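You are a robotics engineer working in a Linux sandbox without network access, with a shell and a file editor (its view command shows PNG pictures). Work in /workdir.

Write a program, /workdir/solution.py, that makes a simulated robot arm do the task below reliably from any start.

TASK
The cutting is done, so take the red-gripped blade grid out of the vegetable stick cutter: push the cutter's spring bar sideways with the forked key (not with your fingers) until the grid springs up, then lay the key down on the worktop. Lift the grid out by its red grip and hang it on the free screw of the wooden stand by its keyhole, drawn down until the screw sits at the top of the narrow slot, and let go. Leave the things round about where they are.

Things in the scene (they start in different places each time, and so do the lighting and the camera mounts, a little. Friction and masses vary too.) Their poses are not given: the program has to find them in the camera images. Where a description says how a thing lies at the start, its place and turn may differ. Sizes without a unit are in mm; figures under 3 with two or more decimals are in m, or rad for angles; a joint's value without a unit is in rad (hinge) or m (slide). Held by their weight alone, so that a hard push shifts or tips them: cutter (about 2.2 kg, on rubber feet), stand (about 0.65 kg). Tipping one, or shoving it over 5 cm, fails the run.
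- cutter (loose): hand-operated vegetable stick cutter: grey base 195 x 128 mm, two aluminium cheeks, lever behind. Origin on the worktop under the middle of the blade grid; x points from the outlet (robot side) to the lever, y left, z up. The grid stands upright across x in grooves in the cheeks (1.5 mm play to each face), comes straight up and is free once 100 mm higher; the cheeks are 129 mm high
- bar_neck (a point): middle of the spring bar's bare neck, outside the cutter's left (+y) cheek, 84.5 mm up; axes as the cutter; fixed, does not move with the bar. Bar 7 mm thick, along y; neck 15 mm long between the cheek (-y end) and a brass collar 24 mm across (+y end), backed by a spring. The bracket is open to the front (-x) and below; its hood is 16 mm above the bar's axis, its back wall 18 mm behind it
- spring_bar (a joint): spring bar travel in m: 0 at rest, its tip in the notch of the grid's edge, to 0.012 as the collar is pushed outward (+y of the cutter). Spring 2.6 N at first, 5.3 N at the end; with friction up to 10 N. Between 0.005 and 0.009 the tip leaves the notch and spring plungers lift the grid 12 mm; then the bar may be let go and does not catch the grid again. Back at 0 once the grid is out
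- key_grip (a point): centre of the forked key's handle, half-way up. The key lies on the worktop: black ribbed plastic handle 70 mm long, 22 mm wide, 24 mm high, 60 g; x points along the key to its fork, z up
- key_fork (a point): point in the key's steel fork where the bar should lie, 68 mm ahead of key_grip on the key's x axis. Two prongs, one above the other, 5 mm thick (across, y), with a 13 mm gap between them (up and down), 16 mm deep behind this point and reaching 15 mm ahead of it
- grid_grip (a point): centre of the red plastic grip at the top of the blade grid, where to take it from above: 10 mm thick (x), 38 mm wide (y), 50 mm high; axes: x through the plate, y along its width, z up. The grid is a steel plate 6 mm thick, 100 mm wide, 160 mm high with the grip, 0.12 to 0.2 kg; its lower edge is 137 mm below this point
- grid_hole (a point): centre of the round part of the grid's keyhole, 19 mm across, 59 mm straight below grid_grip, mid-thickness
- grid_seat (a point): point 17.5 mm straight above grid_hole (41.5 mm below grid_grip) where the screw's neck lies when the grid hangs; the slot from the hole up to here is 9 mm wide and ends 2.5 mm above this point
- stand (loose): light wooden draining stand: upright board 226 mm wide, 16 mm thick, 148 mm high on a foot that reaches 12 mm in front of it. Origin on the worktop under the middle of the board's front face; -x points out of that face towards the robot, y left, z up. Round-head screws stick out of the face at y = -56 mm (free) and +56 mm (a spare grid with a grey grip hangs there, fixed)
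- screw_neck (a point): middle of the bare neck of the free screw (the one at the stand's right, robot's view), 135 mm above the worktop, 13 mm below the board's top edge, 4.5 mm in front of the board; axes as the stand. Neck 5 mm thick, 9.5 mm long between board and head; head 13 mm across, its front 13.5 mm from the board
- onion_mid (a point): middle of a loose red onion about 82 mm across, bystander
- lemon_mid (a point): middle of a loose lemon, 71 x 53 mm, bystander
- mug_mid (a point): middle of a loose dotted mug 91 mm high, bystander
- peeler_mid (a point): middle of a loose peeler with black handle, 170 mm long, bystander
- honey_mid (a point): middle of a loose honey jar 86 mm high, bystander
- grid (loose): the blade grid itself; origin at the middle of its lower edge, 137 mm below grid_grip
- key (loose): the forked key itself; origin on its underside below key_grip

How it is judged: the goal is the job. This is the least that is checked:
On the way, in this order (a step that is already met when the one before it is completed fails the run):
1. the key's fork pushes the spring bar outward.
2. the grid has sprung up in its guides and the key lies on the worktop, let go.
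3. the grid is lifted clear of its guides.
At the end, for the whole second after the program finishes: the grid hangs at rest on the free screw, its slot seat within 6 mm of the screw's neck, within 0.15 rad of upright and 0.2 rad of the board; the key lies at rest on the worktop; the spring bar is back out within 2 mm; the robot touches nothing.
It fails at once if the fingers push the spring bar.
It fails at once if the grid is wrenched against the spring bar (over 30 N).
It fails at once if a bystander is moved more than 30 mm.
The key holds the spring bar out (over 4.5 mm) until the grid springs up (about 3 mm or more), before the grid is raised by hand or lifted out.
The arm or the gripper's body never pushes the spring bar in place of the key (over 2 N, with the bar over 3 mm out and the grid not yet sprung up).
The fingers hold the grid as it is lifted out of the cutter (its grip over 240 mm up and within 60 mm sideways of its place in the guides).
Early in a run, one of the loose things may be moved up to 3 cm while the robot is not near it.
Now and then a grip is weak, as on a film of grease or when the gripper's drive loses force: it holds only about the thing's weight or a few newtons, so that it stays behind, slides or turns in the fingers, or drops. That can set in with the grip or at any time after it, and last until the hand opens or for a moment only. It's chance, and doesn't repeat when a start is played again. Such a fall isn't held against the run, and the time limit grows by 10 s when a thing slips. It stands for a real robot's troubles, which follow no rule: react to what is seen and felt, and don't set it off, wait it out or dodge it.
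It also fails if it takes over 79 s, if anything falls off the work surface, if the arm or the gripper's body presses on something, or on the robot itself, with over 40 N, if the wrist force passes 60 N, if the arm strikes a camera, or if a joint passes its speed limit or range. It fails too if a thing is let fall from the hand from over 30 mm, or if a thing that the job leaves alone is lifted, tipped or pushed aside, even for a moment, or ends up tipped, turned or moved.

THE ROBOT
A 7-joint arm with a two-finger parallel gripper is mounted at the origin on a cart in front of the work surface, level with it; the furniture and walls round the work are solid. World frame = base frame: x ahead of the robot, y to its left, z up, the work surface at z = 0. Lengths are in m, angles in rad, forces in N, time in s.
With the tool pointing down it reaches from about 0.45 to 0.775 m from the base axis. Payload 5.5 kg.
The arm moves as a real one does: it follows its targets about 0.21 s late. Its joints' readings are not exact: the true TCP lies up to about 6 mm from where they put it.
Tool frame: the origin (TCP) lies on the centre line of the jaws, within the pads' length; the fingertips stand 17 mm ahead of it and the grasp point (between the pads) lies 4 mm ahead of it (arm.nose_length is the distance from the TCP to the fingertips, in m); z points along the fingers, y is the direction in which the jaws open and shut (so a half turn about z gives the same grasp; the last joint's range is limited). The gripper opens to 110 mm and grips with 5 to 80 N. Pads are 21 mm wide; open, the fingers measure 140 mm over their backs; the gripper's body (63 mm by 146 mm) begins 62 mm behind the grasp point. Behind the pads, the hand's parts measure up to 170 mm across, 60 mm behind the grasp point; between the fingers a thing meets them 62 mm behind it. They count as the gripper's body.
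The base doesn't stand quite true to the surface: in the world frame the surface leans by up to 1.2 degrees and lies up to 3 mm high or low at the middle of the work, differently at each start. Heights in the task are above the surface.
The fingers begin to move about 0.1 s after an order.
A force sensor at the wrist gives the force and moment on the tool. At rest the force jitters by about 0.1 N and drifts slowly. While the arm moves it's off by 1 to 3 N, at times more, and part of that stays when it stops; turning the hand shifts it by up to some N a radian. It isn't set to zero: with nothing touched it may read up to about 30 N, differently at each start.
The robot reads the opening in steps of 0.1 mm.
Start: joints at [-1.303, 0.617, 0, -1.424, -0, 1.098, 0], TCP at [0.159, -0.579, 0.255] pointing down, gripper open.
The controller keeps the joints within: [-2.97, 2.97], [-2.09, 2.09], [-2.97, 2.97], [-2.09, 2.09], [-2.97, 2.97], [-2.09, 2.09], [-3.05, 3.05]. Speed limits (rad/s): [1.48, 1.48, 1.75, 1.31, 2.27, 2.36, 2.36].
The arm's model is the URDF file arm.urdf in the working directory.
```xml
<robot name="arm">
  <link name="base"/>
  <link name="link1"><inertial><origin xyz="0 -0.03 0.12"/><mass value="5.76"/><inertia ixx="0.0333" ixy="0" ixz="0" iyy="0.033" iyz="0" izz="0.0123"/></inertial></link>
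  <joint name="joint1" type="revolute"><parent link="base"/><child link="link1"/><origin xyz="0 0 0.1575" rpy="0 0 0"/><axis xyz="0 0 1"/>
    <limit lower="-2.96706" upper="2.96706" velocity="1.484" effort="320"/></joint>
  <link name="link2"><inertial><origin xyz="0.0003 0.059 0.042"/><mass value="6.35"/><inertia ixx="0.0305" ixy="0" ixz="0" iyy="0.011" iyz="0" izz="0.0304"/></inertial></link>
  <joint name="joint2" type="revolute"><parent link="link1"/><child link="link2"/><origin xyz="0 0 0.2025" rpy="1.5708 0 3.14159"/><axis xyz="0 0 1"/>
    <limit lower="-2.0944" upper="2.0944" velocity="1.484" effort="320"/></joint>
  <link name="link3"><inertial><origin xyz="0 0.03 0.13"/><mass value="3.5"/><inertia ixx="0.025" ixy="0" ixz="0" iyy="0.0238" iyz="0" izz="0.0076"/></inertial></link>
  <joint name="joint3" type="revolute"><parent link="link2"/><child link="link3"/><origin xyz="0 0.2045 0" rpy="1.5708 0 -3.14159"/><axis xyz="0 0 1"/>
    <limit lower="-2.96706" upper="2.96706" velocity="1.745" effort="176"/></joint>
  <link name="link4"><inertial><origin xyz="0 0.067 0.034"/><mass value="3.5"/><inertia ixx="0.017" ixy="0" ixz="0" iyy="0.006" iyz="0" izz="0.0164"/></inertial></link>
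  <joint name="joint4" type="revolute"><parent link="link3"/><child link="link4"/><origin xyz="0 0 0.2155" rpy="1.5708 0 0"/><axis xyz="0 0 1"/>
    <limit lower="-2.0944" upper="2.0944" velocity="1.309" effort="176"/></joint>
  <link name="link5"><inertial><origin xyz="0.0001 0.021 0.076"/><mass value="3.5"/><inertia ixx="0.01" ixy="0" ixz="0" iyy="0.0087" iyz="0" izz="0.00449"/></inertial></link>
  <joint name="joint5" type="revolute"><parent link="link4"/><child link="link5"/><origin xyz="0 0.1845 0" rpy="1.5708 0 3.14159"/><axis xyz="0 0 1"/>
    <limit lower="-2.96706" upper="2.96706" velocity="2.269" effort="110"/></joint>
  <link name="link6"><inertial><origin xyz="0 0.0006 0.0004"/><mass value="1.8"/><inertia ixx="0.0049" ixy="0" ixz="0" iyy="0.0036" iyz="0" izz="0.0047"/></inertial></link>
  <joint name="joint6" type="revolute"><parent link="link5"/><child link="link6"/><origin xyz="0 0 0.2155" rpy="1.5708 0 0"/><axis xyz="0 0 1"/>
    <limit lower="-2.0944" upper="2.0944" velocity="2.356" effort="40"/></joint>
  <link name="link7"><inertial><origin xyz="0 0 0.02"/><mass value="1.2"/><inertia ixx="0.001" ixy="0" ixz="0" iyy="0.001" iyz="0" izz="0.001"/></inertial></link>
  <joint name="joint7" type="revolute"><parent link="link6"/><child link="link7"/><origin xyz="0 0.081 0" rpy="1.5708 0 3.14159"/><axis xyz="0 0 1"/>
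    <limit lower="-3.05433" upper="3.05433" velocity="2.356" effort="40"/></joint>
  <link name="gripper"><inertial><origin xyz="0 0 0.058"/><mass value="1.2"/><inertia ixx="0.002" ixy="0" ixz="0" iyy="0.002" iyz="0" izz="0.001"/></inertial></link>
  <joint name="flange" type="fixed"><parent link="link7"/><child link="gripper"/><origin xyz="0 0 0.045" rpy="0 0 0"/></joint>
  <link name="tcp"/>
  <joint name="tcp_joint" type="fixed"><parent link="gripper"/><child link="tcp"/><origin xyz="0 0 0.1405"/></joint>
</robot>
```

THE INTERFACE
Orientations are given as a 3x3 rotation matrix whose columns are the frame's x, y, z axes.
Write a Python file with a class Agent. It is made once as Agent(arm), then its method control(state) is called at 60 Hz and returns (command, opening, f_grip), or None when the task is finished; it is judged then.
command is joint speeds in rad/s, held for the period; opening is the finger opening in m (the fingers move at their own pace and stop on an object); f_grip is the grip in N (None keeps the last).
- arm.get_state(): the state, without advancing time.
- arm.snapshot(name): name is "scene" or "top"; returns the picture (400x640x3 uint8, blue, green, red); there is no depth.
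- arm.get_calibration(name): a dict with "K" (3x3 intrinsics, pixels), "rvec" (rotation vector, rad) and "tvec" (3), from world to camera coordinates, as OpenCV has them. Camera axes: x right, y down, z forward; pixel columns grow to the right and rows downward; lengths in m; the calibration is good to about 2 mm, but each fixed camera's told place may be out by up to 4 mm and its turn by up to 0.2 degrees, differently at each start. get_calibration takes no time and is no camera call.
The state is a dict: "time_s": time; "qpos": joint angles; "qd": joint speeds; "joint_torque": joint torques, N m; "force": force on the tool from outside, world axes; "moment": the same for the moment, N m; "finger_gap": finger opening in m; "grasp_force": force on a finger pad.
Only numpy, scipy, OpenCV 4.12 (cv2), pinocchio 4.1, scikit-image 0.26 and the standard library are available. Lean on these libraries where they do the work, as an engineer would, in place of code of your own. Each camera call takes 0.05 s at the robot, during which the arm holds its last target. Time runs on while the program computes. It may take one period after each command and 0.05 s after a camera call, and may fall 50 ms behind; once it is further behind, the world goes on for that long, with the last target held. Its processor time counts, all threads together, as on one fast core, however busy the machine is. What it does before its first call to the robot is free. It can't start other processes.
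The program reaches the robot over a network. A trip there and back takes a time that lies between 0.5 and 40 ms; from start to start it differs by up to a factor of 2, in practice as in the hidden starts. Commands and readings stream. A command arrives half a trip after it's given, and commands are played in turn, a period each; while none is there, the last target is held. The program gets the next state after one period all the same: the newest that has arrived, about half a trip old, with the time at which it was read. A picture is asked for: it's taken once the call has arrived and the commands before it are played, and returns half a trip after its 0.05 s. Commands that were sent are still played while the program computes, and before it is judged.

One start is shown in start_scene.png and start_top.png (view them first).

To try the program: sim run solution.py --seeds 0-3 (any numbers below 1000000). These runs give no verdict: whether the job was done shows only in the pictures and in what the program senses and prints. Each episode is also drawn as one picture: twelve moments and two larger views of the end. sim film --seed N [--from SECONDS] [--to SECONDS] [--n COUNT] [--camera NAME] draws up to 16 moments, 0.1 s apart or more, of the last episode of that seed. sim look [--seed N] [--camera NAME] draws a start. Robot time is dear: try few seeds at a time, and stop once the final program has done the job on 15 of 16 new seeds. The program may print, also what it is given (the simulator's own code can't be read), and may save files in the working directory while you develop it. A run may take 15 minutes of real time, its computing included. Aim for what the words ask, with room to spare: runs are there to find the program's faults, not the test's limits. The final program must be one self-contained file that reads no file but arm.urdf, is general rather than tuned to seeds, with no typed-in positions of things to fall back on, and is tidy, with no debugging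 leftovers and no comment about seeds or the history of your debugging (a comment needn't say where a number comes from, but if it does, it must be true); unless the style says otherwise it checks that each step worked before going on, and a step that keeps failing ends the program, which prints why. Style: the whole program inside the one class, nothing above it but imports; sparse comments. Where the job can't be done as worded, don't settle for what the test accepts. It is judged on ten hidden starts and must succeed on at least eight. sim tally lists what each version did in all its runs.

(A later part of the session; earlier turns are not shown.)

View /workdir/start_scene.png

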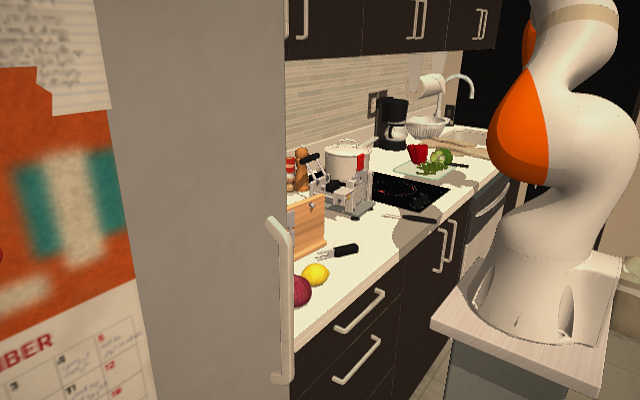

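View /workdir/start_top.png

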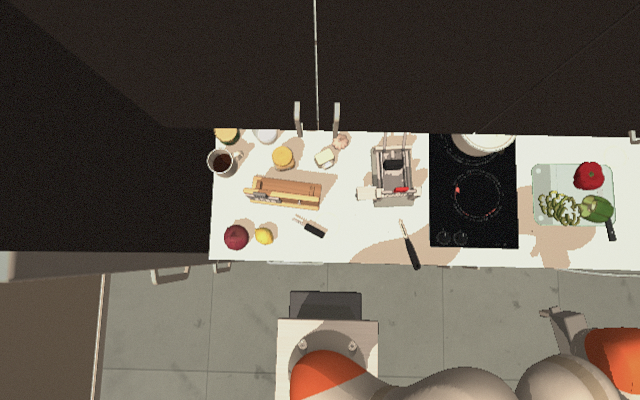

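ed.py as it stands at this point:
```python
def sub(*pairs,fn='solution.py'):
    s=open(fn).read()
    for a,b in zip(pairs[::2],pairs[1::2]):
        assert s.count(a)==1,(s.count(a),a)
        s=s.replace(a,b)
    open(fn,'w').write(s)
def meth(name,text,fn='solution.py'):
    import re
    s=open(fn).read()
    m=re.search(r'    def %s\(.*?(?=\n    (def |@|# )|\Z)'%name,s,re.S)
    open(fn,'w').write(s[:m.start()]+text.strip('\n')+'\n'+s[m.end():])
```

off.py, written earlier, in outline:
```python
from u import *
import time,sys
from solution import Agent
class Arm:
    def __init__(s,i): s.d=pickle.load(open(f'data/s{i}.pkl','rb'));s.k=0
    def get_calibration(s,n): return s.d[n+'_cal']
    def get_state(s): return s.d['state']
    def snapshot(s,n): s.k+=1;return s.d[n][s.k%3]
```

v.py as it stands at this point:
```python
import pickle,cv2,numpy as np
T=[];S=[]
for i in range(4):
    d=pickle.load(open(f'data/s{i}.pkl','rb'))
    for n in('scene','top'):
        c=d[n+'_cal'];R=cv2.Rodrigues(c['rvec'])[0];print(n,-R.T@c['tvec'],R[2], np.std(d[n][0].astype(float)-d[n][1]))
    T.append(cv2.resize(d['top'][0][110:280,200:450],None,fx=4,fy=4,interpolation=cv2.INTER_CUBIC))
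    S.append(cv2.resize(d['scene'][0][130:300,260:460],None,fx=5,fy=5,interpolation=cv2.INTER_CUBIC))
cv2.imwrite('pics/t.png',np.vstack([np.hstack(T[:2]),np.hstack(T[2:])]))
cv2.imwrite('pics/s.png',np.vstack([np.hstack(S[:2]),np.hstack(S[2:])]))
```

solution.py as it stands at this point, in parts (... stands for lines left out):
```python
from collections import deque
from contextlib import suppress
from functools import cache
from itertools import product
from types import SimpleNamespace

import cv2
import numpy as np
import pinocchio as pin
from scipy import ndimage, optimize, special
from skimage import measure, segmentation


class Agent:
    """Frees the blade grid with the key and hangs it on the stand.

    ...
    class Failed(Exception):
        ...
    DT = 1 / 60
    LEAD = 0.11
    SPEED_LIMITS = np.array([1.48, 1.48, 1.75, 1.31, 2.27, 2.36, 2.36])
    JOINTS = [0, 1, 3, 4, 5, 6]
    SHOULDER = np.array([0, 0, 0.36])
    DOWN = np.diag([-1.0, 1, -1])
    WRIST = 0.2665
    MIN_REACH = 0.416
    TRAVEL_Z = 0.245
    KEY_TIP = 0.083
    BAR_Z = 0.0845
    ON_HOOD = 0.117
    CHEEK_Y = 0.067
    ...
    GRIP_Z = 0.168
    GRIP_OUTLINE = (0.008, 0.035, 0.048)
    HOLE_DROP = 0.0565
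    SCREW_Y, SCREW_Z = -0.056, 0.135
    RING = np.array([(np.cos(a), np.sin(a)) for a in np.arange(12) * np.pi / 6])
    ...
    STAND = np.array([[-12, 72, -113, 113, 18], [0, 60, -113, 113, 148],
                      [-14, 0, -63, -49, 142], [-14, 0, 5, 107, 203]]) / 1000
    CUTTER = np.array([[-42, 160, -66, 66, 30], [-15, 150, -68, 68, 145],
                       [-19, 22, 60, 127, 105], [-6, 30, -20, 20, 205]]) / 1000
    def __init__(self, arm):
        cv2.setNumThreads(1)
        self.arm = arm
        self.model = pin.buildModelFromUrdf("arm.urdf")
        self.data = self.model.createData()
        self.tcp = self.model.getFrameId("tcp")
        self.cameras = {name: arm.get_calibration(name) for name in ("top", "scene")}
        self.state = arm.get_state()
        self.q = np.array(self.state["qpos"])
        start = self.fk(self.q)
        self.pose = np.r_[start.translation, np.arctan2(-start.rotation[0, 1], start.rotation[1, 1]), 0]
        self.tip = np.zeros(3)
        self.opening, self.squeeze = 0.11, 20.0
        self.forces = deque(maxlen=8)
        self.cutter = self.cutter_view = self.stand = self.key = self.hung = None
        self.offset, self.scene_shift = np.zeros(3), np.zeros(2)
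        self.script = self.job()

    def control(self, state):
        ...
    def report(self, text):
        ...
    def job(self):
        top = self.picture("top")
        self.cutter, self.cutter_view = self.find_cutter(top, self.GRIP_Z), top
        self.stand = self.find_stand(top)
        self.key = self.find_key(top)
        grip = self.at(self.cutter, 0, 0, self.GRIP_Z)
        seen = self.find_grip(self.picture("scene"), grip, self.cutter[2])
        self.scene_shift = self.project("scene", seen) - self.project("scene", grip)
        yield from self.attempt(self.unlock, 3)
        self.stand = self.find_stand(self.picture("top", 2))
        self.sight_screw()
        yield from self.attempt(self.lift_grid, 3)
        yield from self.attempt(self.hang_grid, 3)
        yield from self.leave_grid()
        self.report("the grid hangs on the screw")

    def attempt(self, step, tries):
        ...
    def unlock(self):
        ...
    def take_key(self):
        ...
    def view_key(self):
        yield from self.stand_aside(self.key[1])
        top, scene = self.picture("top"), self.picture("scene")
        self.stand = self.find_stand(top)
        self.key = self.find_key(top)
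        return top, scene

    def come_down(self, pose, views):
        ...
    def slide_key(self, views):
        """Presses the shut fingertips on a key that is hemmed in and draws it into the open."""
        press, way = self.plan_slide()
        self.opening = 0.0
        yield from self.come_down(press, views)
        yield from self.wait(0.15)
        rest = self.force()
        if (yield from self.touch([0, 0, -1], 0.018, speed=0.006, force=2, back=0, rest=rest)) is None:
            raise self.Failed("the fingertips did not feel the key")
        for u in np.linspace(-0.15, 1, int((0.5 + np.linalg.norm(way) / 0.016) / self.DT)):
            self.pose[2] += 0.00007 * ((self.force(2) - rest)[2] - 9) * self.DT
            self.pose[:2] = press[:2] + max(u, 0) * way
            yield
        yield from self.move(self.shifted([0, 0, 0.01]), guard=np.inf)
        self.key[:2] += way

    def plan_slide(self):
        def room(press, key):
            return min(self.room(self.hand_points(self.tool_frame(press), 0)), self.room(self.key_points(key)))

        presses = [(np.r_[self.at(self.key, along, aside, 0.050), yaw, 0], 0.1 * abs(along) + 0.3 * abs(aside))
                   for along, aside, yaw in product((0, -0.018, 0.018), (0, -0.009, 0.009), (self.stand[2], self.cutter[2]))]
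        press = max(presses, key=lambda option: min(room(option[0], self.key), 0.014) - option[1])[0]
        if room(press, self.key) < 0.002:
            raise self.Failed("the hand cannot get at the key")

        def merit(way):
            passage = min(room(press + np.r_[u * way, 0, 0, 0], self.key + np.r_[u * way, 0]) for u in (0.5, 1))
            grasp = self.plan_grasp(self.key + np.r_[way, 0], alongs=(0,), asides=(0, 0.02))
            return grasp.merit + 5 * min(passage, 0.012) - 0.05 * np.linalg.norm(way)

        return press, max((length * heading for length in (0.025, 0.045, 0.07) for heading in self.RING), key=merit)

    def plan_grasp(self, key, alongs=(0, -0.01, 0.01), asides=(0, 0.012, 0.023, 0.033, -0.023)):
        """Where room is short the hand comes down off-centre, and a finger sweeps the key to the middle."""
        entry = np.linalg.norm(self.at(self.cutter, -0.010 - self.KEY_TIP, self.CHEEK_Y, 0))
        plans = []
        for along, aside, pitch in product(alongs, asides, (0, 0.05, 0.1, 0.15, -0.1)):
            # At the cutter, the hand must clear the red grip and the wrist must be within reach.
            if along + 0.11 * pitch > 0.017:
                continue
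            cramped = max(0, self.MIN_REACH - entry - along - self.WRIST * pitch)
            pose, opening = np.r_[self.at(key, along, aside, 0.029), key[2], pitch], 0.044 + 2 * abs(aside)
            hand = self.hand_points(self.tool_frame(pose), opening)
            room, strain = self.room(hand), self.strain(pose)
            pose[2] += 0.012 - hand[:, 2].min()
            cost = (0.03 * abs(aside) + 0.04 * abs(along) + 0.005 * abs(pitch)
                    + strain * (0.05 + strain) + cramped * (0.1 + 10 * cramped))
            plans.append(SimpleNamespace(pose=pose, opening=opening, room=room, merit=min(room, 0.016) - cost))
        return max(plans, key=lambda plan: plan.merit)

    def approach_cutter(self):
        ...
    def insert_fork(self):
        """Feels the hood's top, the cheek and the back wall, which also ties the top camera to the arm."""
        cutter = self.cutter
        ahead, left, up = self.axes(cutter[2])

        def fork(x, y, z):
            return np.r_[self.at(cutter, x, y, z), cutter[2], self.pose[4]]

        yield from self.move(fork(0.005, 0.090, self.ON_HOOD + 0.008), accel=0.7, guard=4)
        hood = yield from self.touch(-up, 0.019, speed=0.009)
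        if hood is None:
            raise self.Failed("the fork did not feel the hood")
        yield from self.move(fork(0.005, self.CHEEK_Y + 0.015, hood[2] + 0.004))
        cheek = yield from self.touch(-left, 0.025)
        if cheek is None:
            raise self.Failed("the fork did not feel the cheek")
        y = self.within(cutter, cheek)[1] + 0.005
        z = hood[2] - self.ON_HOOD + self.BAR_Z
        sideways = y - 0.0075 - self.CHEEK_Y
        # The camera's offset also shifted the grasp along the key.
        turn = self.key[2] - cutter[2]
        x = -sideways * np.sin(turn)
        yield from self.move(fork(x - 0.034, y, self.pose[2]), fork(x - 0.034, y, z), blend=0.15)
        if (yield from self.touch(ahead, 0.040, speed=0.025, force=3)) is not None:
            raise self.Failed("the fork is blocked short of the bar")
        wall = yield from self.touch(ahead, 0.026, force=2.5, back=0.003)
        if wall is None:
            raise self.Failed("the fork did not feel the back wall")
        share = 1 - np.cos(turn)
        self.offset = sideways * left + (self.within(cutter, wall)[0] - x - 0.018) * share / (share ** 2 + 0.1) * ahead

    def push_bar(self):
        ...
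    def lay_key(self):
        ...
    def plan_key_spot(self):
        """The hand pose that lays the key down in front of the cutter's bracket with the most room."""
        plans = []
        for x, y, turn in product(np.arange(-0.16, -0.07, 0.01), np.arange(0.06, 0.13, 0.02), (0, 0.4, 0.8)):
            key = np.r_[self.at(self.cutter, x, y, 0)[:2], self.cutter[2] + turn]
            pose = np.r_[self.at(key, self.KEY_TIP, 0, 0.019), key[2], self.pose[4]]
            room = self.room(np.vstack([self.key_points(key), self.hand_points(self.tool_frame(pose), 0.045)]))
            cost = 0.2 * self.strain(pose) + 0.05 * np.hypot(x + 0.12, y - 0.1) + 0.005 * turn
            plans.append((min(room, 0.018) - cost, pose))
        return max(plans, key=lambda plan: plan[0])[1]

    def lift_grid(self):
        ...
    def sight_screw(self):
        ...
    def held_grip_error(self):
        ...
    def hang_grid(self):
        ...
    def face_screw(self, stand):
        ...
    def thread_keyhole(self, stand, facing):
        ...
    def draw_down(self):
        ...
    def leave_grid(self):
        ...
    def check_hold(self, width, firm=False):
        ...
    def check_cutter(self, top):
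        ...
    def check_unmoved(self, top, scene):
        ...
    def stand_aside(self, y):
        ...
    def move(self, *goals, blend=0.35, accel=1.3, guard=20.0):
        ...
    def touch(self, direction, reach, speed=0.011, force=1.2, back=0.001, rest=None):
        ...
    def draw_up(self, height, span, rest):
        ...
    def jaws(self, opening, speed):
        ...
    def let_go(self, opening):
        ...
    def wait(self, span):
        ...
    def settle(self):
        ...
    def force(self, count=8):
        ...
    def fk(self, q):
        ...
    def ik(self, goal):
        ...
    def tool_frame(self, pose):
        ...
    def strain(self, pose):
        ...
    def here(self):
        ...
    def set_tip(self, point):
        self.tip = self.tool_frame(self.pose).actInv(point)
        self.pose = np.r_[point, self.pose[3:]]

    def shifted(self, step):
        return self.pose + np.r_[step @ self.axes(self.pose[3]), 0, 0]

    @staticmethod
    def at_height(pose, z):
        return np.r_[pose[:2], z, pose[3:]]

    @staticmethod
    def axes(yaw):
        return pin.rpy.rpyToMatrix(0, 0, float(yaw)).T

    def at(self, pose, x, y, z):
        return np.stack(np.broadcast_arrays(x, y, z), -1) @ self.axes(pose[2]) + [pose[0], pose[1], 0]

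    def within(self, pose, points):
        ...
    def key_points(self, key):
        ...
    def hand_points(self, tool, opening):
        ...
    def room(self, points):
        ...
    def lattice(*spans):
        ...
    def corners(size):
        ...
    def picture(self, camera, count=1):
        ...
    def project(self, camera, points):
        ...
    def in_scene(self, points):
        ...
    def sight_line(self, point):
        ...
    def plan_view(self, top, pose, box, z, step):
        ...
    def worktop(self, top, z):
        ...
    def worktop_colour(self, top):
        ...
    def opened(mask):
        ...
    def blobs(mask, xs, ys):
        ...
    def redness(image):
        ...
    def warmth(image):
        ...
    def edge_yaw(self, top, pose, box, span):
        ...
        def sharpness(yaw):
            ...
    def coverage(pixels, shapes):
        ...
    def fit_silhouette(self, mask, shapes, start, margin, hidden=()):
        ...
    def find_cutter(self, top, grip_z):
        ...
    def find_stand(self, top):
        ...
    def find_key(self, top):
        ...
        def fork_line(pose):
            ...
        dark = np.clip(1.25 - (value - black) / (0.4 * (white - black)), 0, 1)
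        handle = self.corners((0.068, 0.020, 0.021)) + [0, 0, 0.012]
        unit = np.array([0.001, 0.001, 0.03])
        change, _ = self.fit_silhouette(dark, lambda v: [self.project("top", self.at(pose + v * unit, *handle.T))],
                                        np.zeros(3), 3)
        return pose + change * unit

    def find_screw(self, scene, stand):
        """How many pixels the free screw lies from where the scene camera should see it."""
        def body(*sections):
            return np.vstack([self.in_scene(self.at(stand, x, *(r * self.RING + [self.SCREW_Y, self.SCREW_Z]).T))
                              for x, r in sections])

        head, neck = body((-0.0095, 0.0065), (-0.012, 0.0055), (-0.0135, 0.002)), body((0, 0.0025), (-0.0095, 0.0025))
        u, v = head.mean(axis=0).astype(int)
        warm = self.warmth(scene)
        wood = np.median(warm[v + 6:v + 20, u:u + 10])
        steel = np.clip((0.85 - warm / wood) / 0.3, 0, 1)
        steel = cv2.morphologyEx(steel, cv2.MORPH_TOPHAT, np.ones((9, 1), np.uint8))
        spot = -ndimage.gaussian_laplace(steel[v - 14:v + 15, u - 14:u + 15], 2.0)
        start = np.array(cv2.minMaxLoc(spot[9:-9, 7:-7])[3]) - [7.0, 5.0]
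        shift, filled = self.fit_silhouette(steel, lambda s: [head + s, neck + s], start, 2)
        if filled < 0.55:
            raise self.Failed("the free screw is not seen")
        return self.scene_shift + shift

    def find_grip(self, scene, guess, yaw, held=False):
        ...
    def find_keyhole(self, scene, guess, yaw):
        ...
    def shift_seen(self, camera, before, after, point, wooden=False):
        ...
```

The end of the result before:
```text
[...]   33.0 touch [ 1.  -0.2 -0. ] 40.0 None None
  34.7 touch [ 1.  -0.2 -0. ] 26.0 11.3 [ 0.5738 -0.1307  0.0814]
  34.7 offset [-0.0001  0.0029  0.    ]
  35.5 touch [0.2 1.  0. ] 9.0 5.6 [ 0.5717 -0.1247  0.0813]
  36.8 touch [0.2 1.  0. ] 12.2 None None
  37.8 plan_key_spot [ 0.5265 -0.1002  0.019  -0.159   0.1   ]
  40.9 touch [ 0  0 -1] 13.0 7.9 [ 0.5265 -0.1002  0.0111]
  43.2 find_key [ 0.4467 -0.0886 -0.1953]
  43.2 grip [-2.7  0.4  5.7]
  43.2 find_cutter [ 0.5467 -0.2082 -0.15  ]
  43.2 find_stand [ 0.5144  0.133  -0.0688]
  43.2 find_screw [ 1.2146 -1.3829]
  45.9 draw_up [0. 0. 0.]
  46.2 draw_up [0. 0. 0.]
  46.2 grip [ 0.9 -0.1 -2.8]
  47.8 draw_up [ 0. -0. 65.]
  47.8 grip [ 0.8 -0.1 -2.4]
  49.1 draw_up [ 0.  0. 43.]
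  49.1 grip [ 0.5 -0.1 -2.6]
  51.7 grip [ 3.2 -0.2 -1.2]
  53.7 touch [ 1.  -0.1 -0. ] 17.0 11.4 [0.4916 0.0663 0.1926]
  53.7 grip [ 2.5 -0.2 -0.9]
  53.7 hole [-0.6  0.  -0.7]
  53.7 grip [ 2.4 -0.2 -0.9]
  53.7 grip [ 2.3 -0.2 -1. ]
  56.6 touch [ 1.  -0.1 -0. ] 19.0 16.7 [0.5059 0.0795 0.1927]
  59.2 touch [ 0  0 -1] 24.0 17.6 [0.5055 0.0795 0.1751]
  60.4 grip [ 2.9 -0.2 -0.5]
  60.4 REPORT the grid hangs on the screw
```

```bash
cd /workdir; python3 - <<'E'
from ed import *
sub('along, aside, 0.050)','along, aside, 0.053)','0.018, speed=0.006, force=2, back=0','0.022, speed=0.006, force=2, back=0','CHEEK_Y + 0.015','CHEEK_Y + 0.017',
'''        self.key = self.find_key(top)
        grip =''','''        self.key = self.find_key(top)
        self.clutter = self.find_clutter(top)
        grip =''','self.key = self.hung = None','self.key = self.clutter = self.hung = None',
'optimize, special','optimize, spatial, special',
'''    def find_screw(''','''    def find_clutter(self, top):
        """Spots of the worktop taken by other things: those strongly coloured, or narrow and dark."""
        view, xs, ys = self.worktop(top / self.worktop_colour(top), 0.01)
        narrow = cv2.morphologyEx(view.max(axis=2), cv2.MORPH_BLACKHAT, np.ones((13, 13), np.uint8))
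        rows, columns = np.nonzero((narrow > 0.3) | (self.warmth(view) > 0.35))
        spots = np.c_[xs[rows], ys[columns]]
        return spatial.KDTree(spots[spatial.KDTree(self.key_points(self.key)[:, :2]).query(spots)[0] > 0.025])

    def find_screw(''',
'''    @staticmethod
    @cache''','''    def crowding(self, points):
        low = points[points[:, 2] < 0.05, :2]
        return max(0, 0.015 - self.clutter.query(low)[0].min())

    @staticmethod
    @cache''',
'''            room = self.room(np.vstack([self.key_points(key), self.hand_points(self.tool_frame(pose), 0.045)]))
            cost = 0.2 * self.strain(pose) + 0.05 * np.hypot(x + 0.12, y - 0.1) + 0.005 * turn
            plans.append((min(room, 0.018) - cost, pose))''','''            points = np.vstack([self.key_points(key), self.hand_points(self.tool_frame(pose), 0.045)])
            cost = (0.2 * self.strain(pose) + 0.5 * self.crowding(points)
                    + 0.05 * np.hypot(x + 0.12, y - 0.1) + 0.005 * turn)
            plans.append((min(self.room(points), 0.018) - cost, pose))''',
'0.005 * abs(pitch)\n','0.005 * abs(pitch) + 0.3 * self.crowding(hand)\n',
'''            return grasp.merit + 5 * min(passage, 0.012) - 0.05 * np.linalg.norm(way)''','''            crowding = self.crowding(self.key_points(self.key + np.r_[way, 0]))
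            return grasp.merit + 5 * min(passage, 0.012) - crowding - 0.05 * np.linalg.norm(way)''')
E
python3 - <<'E'
from off import *
O=[]
for i in range(16):
    a=Agent(Arm(i));top=a.picture('top');a.cutter=a.find_cutter(top,.168);a.stand=a.find_stand(top);a.key=a.find_key(top);a.clutter=a.find_clutter(top);a.tip=np.array([-.083,0,.012]);sp=a.plan_key_spot()
    im=cv2.resize(top[120:280,205:440],None,fx=2,fy=2).astype('u1')
    for P,c in((np.c_[a.clutter.data,a.clutter.data[:,0]*0],(255,0,0)),(a.key_points(np.r_[a.at(sp[[0,1,3]],-.083,0,0)[:2],sp[3]]),(0,0,255))):
        for p in a.project('top',P): cv2.circle(im,tuple(((p-[205,120]+.5)*2).astype(int)),int(c[2]>0)*2,c,-1)
    O.append(im)
cv2.imwrite('pics/t.png',np.vstack([np.hstack(O[i:i+4]) for i in range(0,16,4)]))
E
python3 go.py 100-105
```

View /workdir/pics/t.png

```text
seed 100: ran (46.03 s, 0.06 s of it while the program computed)
  peaks (forces smoothed over 0.04 s; joint_speed as a share of its limit): {'wrist_N': 26.16, 'joint_speed': 0.73}
  printed:
    KEY 046900
    44.7 s: the grid hangs on the screw
seed 101: ran (49.38 s, 0.06 s of it while the program computed)
  peaks (forces smoothed over 0.04 s; joint_speed as a share of its limit): {'wrist_N': 24.9, 'joint_speed': 0.72}
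  printed:
    KEY 046469
    4.1 s: take_key: the key has been moved
    48.0 s: the grid hangs on the screw
seed 102: ran (50.46 s, 0.05 s of it while the program computed)
  peaks (forces smoothed over 0.04 s; joint_speed as a share of its limit): {'wrist_N': 11.09, 'joint_speed': 0.73}
  printed:
    KEY 633669
    4.2 s: take_key: the key has been moved
    49.1 s: the grid hangs on the screw
seed 103: ran (49.93 s, 0.05 s of it while the program computed)
  peaks (forces smoothed over 0.04 s; joint_speed as a share of its limit): {'wrist_N': 22.75, 'joint_speed': 0.65}
  printed:
    KEY 210452
    4.2 s: take_key: the stand has been moved
    48.6 s: the grid hangs on the screw
seed 104: ran (55.15 s, 0.65 s of it while the program computed)
  peaks (forces smoothed over 0.04 s; joint_speed as a share of its limit): {'wrist_N': 25.98, 'joint_speed': 0.66}
  printed:
    KEY 432830
    4.3 s: take_key: the stand has been moved
    17.5 s: take_key: the stand has been moved
    21.1 s: take_key: the stand has been moved
    24.8 s: take_key: the stand has been moved
    24.8 s: unlock: take_key failed 4 times
    28.4 s: take_key: the stand has been moved
    32.0 s: take_key: the stand has been moved
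    35.7 s: take_key: the stand has been moved
    39.3 s: take_key: the stand has been moved
    39.3 s: unlock: take_key failed 4 times
    43.0 s: take_key: the stand has been moved
    46.5 s: take_key: the stand has been moved
    50.2 s: take_key: the stand has been moved
    53.9 s: take_key: the stand has been moved
    53.9 s: unlock: take_key failed 4 times
    53.9 s: giving up: unlock failed 3 times
seed 105: ran (46.95 s, 0.08 s of it while the program computed)
  peaks (forces smoothed over 0.04 s; joint_speed as a share of its limit): {'wrist_N': 21.58, 'joint_speed': 0.75}
  printed:
    KEY 634648
    45.6 s: the grid hangs on the screw
seed 100 drawn, picture: /workdir/pics/film_34_100.png
seed 101 drawn, picture: /workdir/pics/film_34_101.png
seed 102 drawn, picture: /workdir/pics/film_34_102.png
seed 103 drawn, picture: /workdir/pics/film_34_103.png
seed 104 drawn, picture: /workdir/pics/film_34_104.png
seed 105 drawn, picture: /workdir/pics/film_34_105.png
6 run
```

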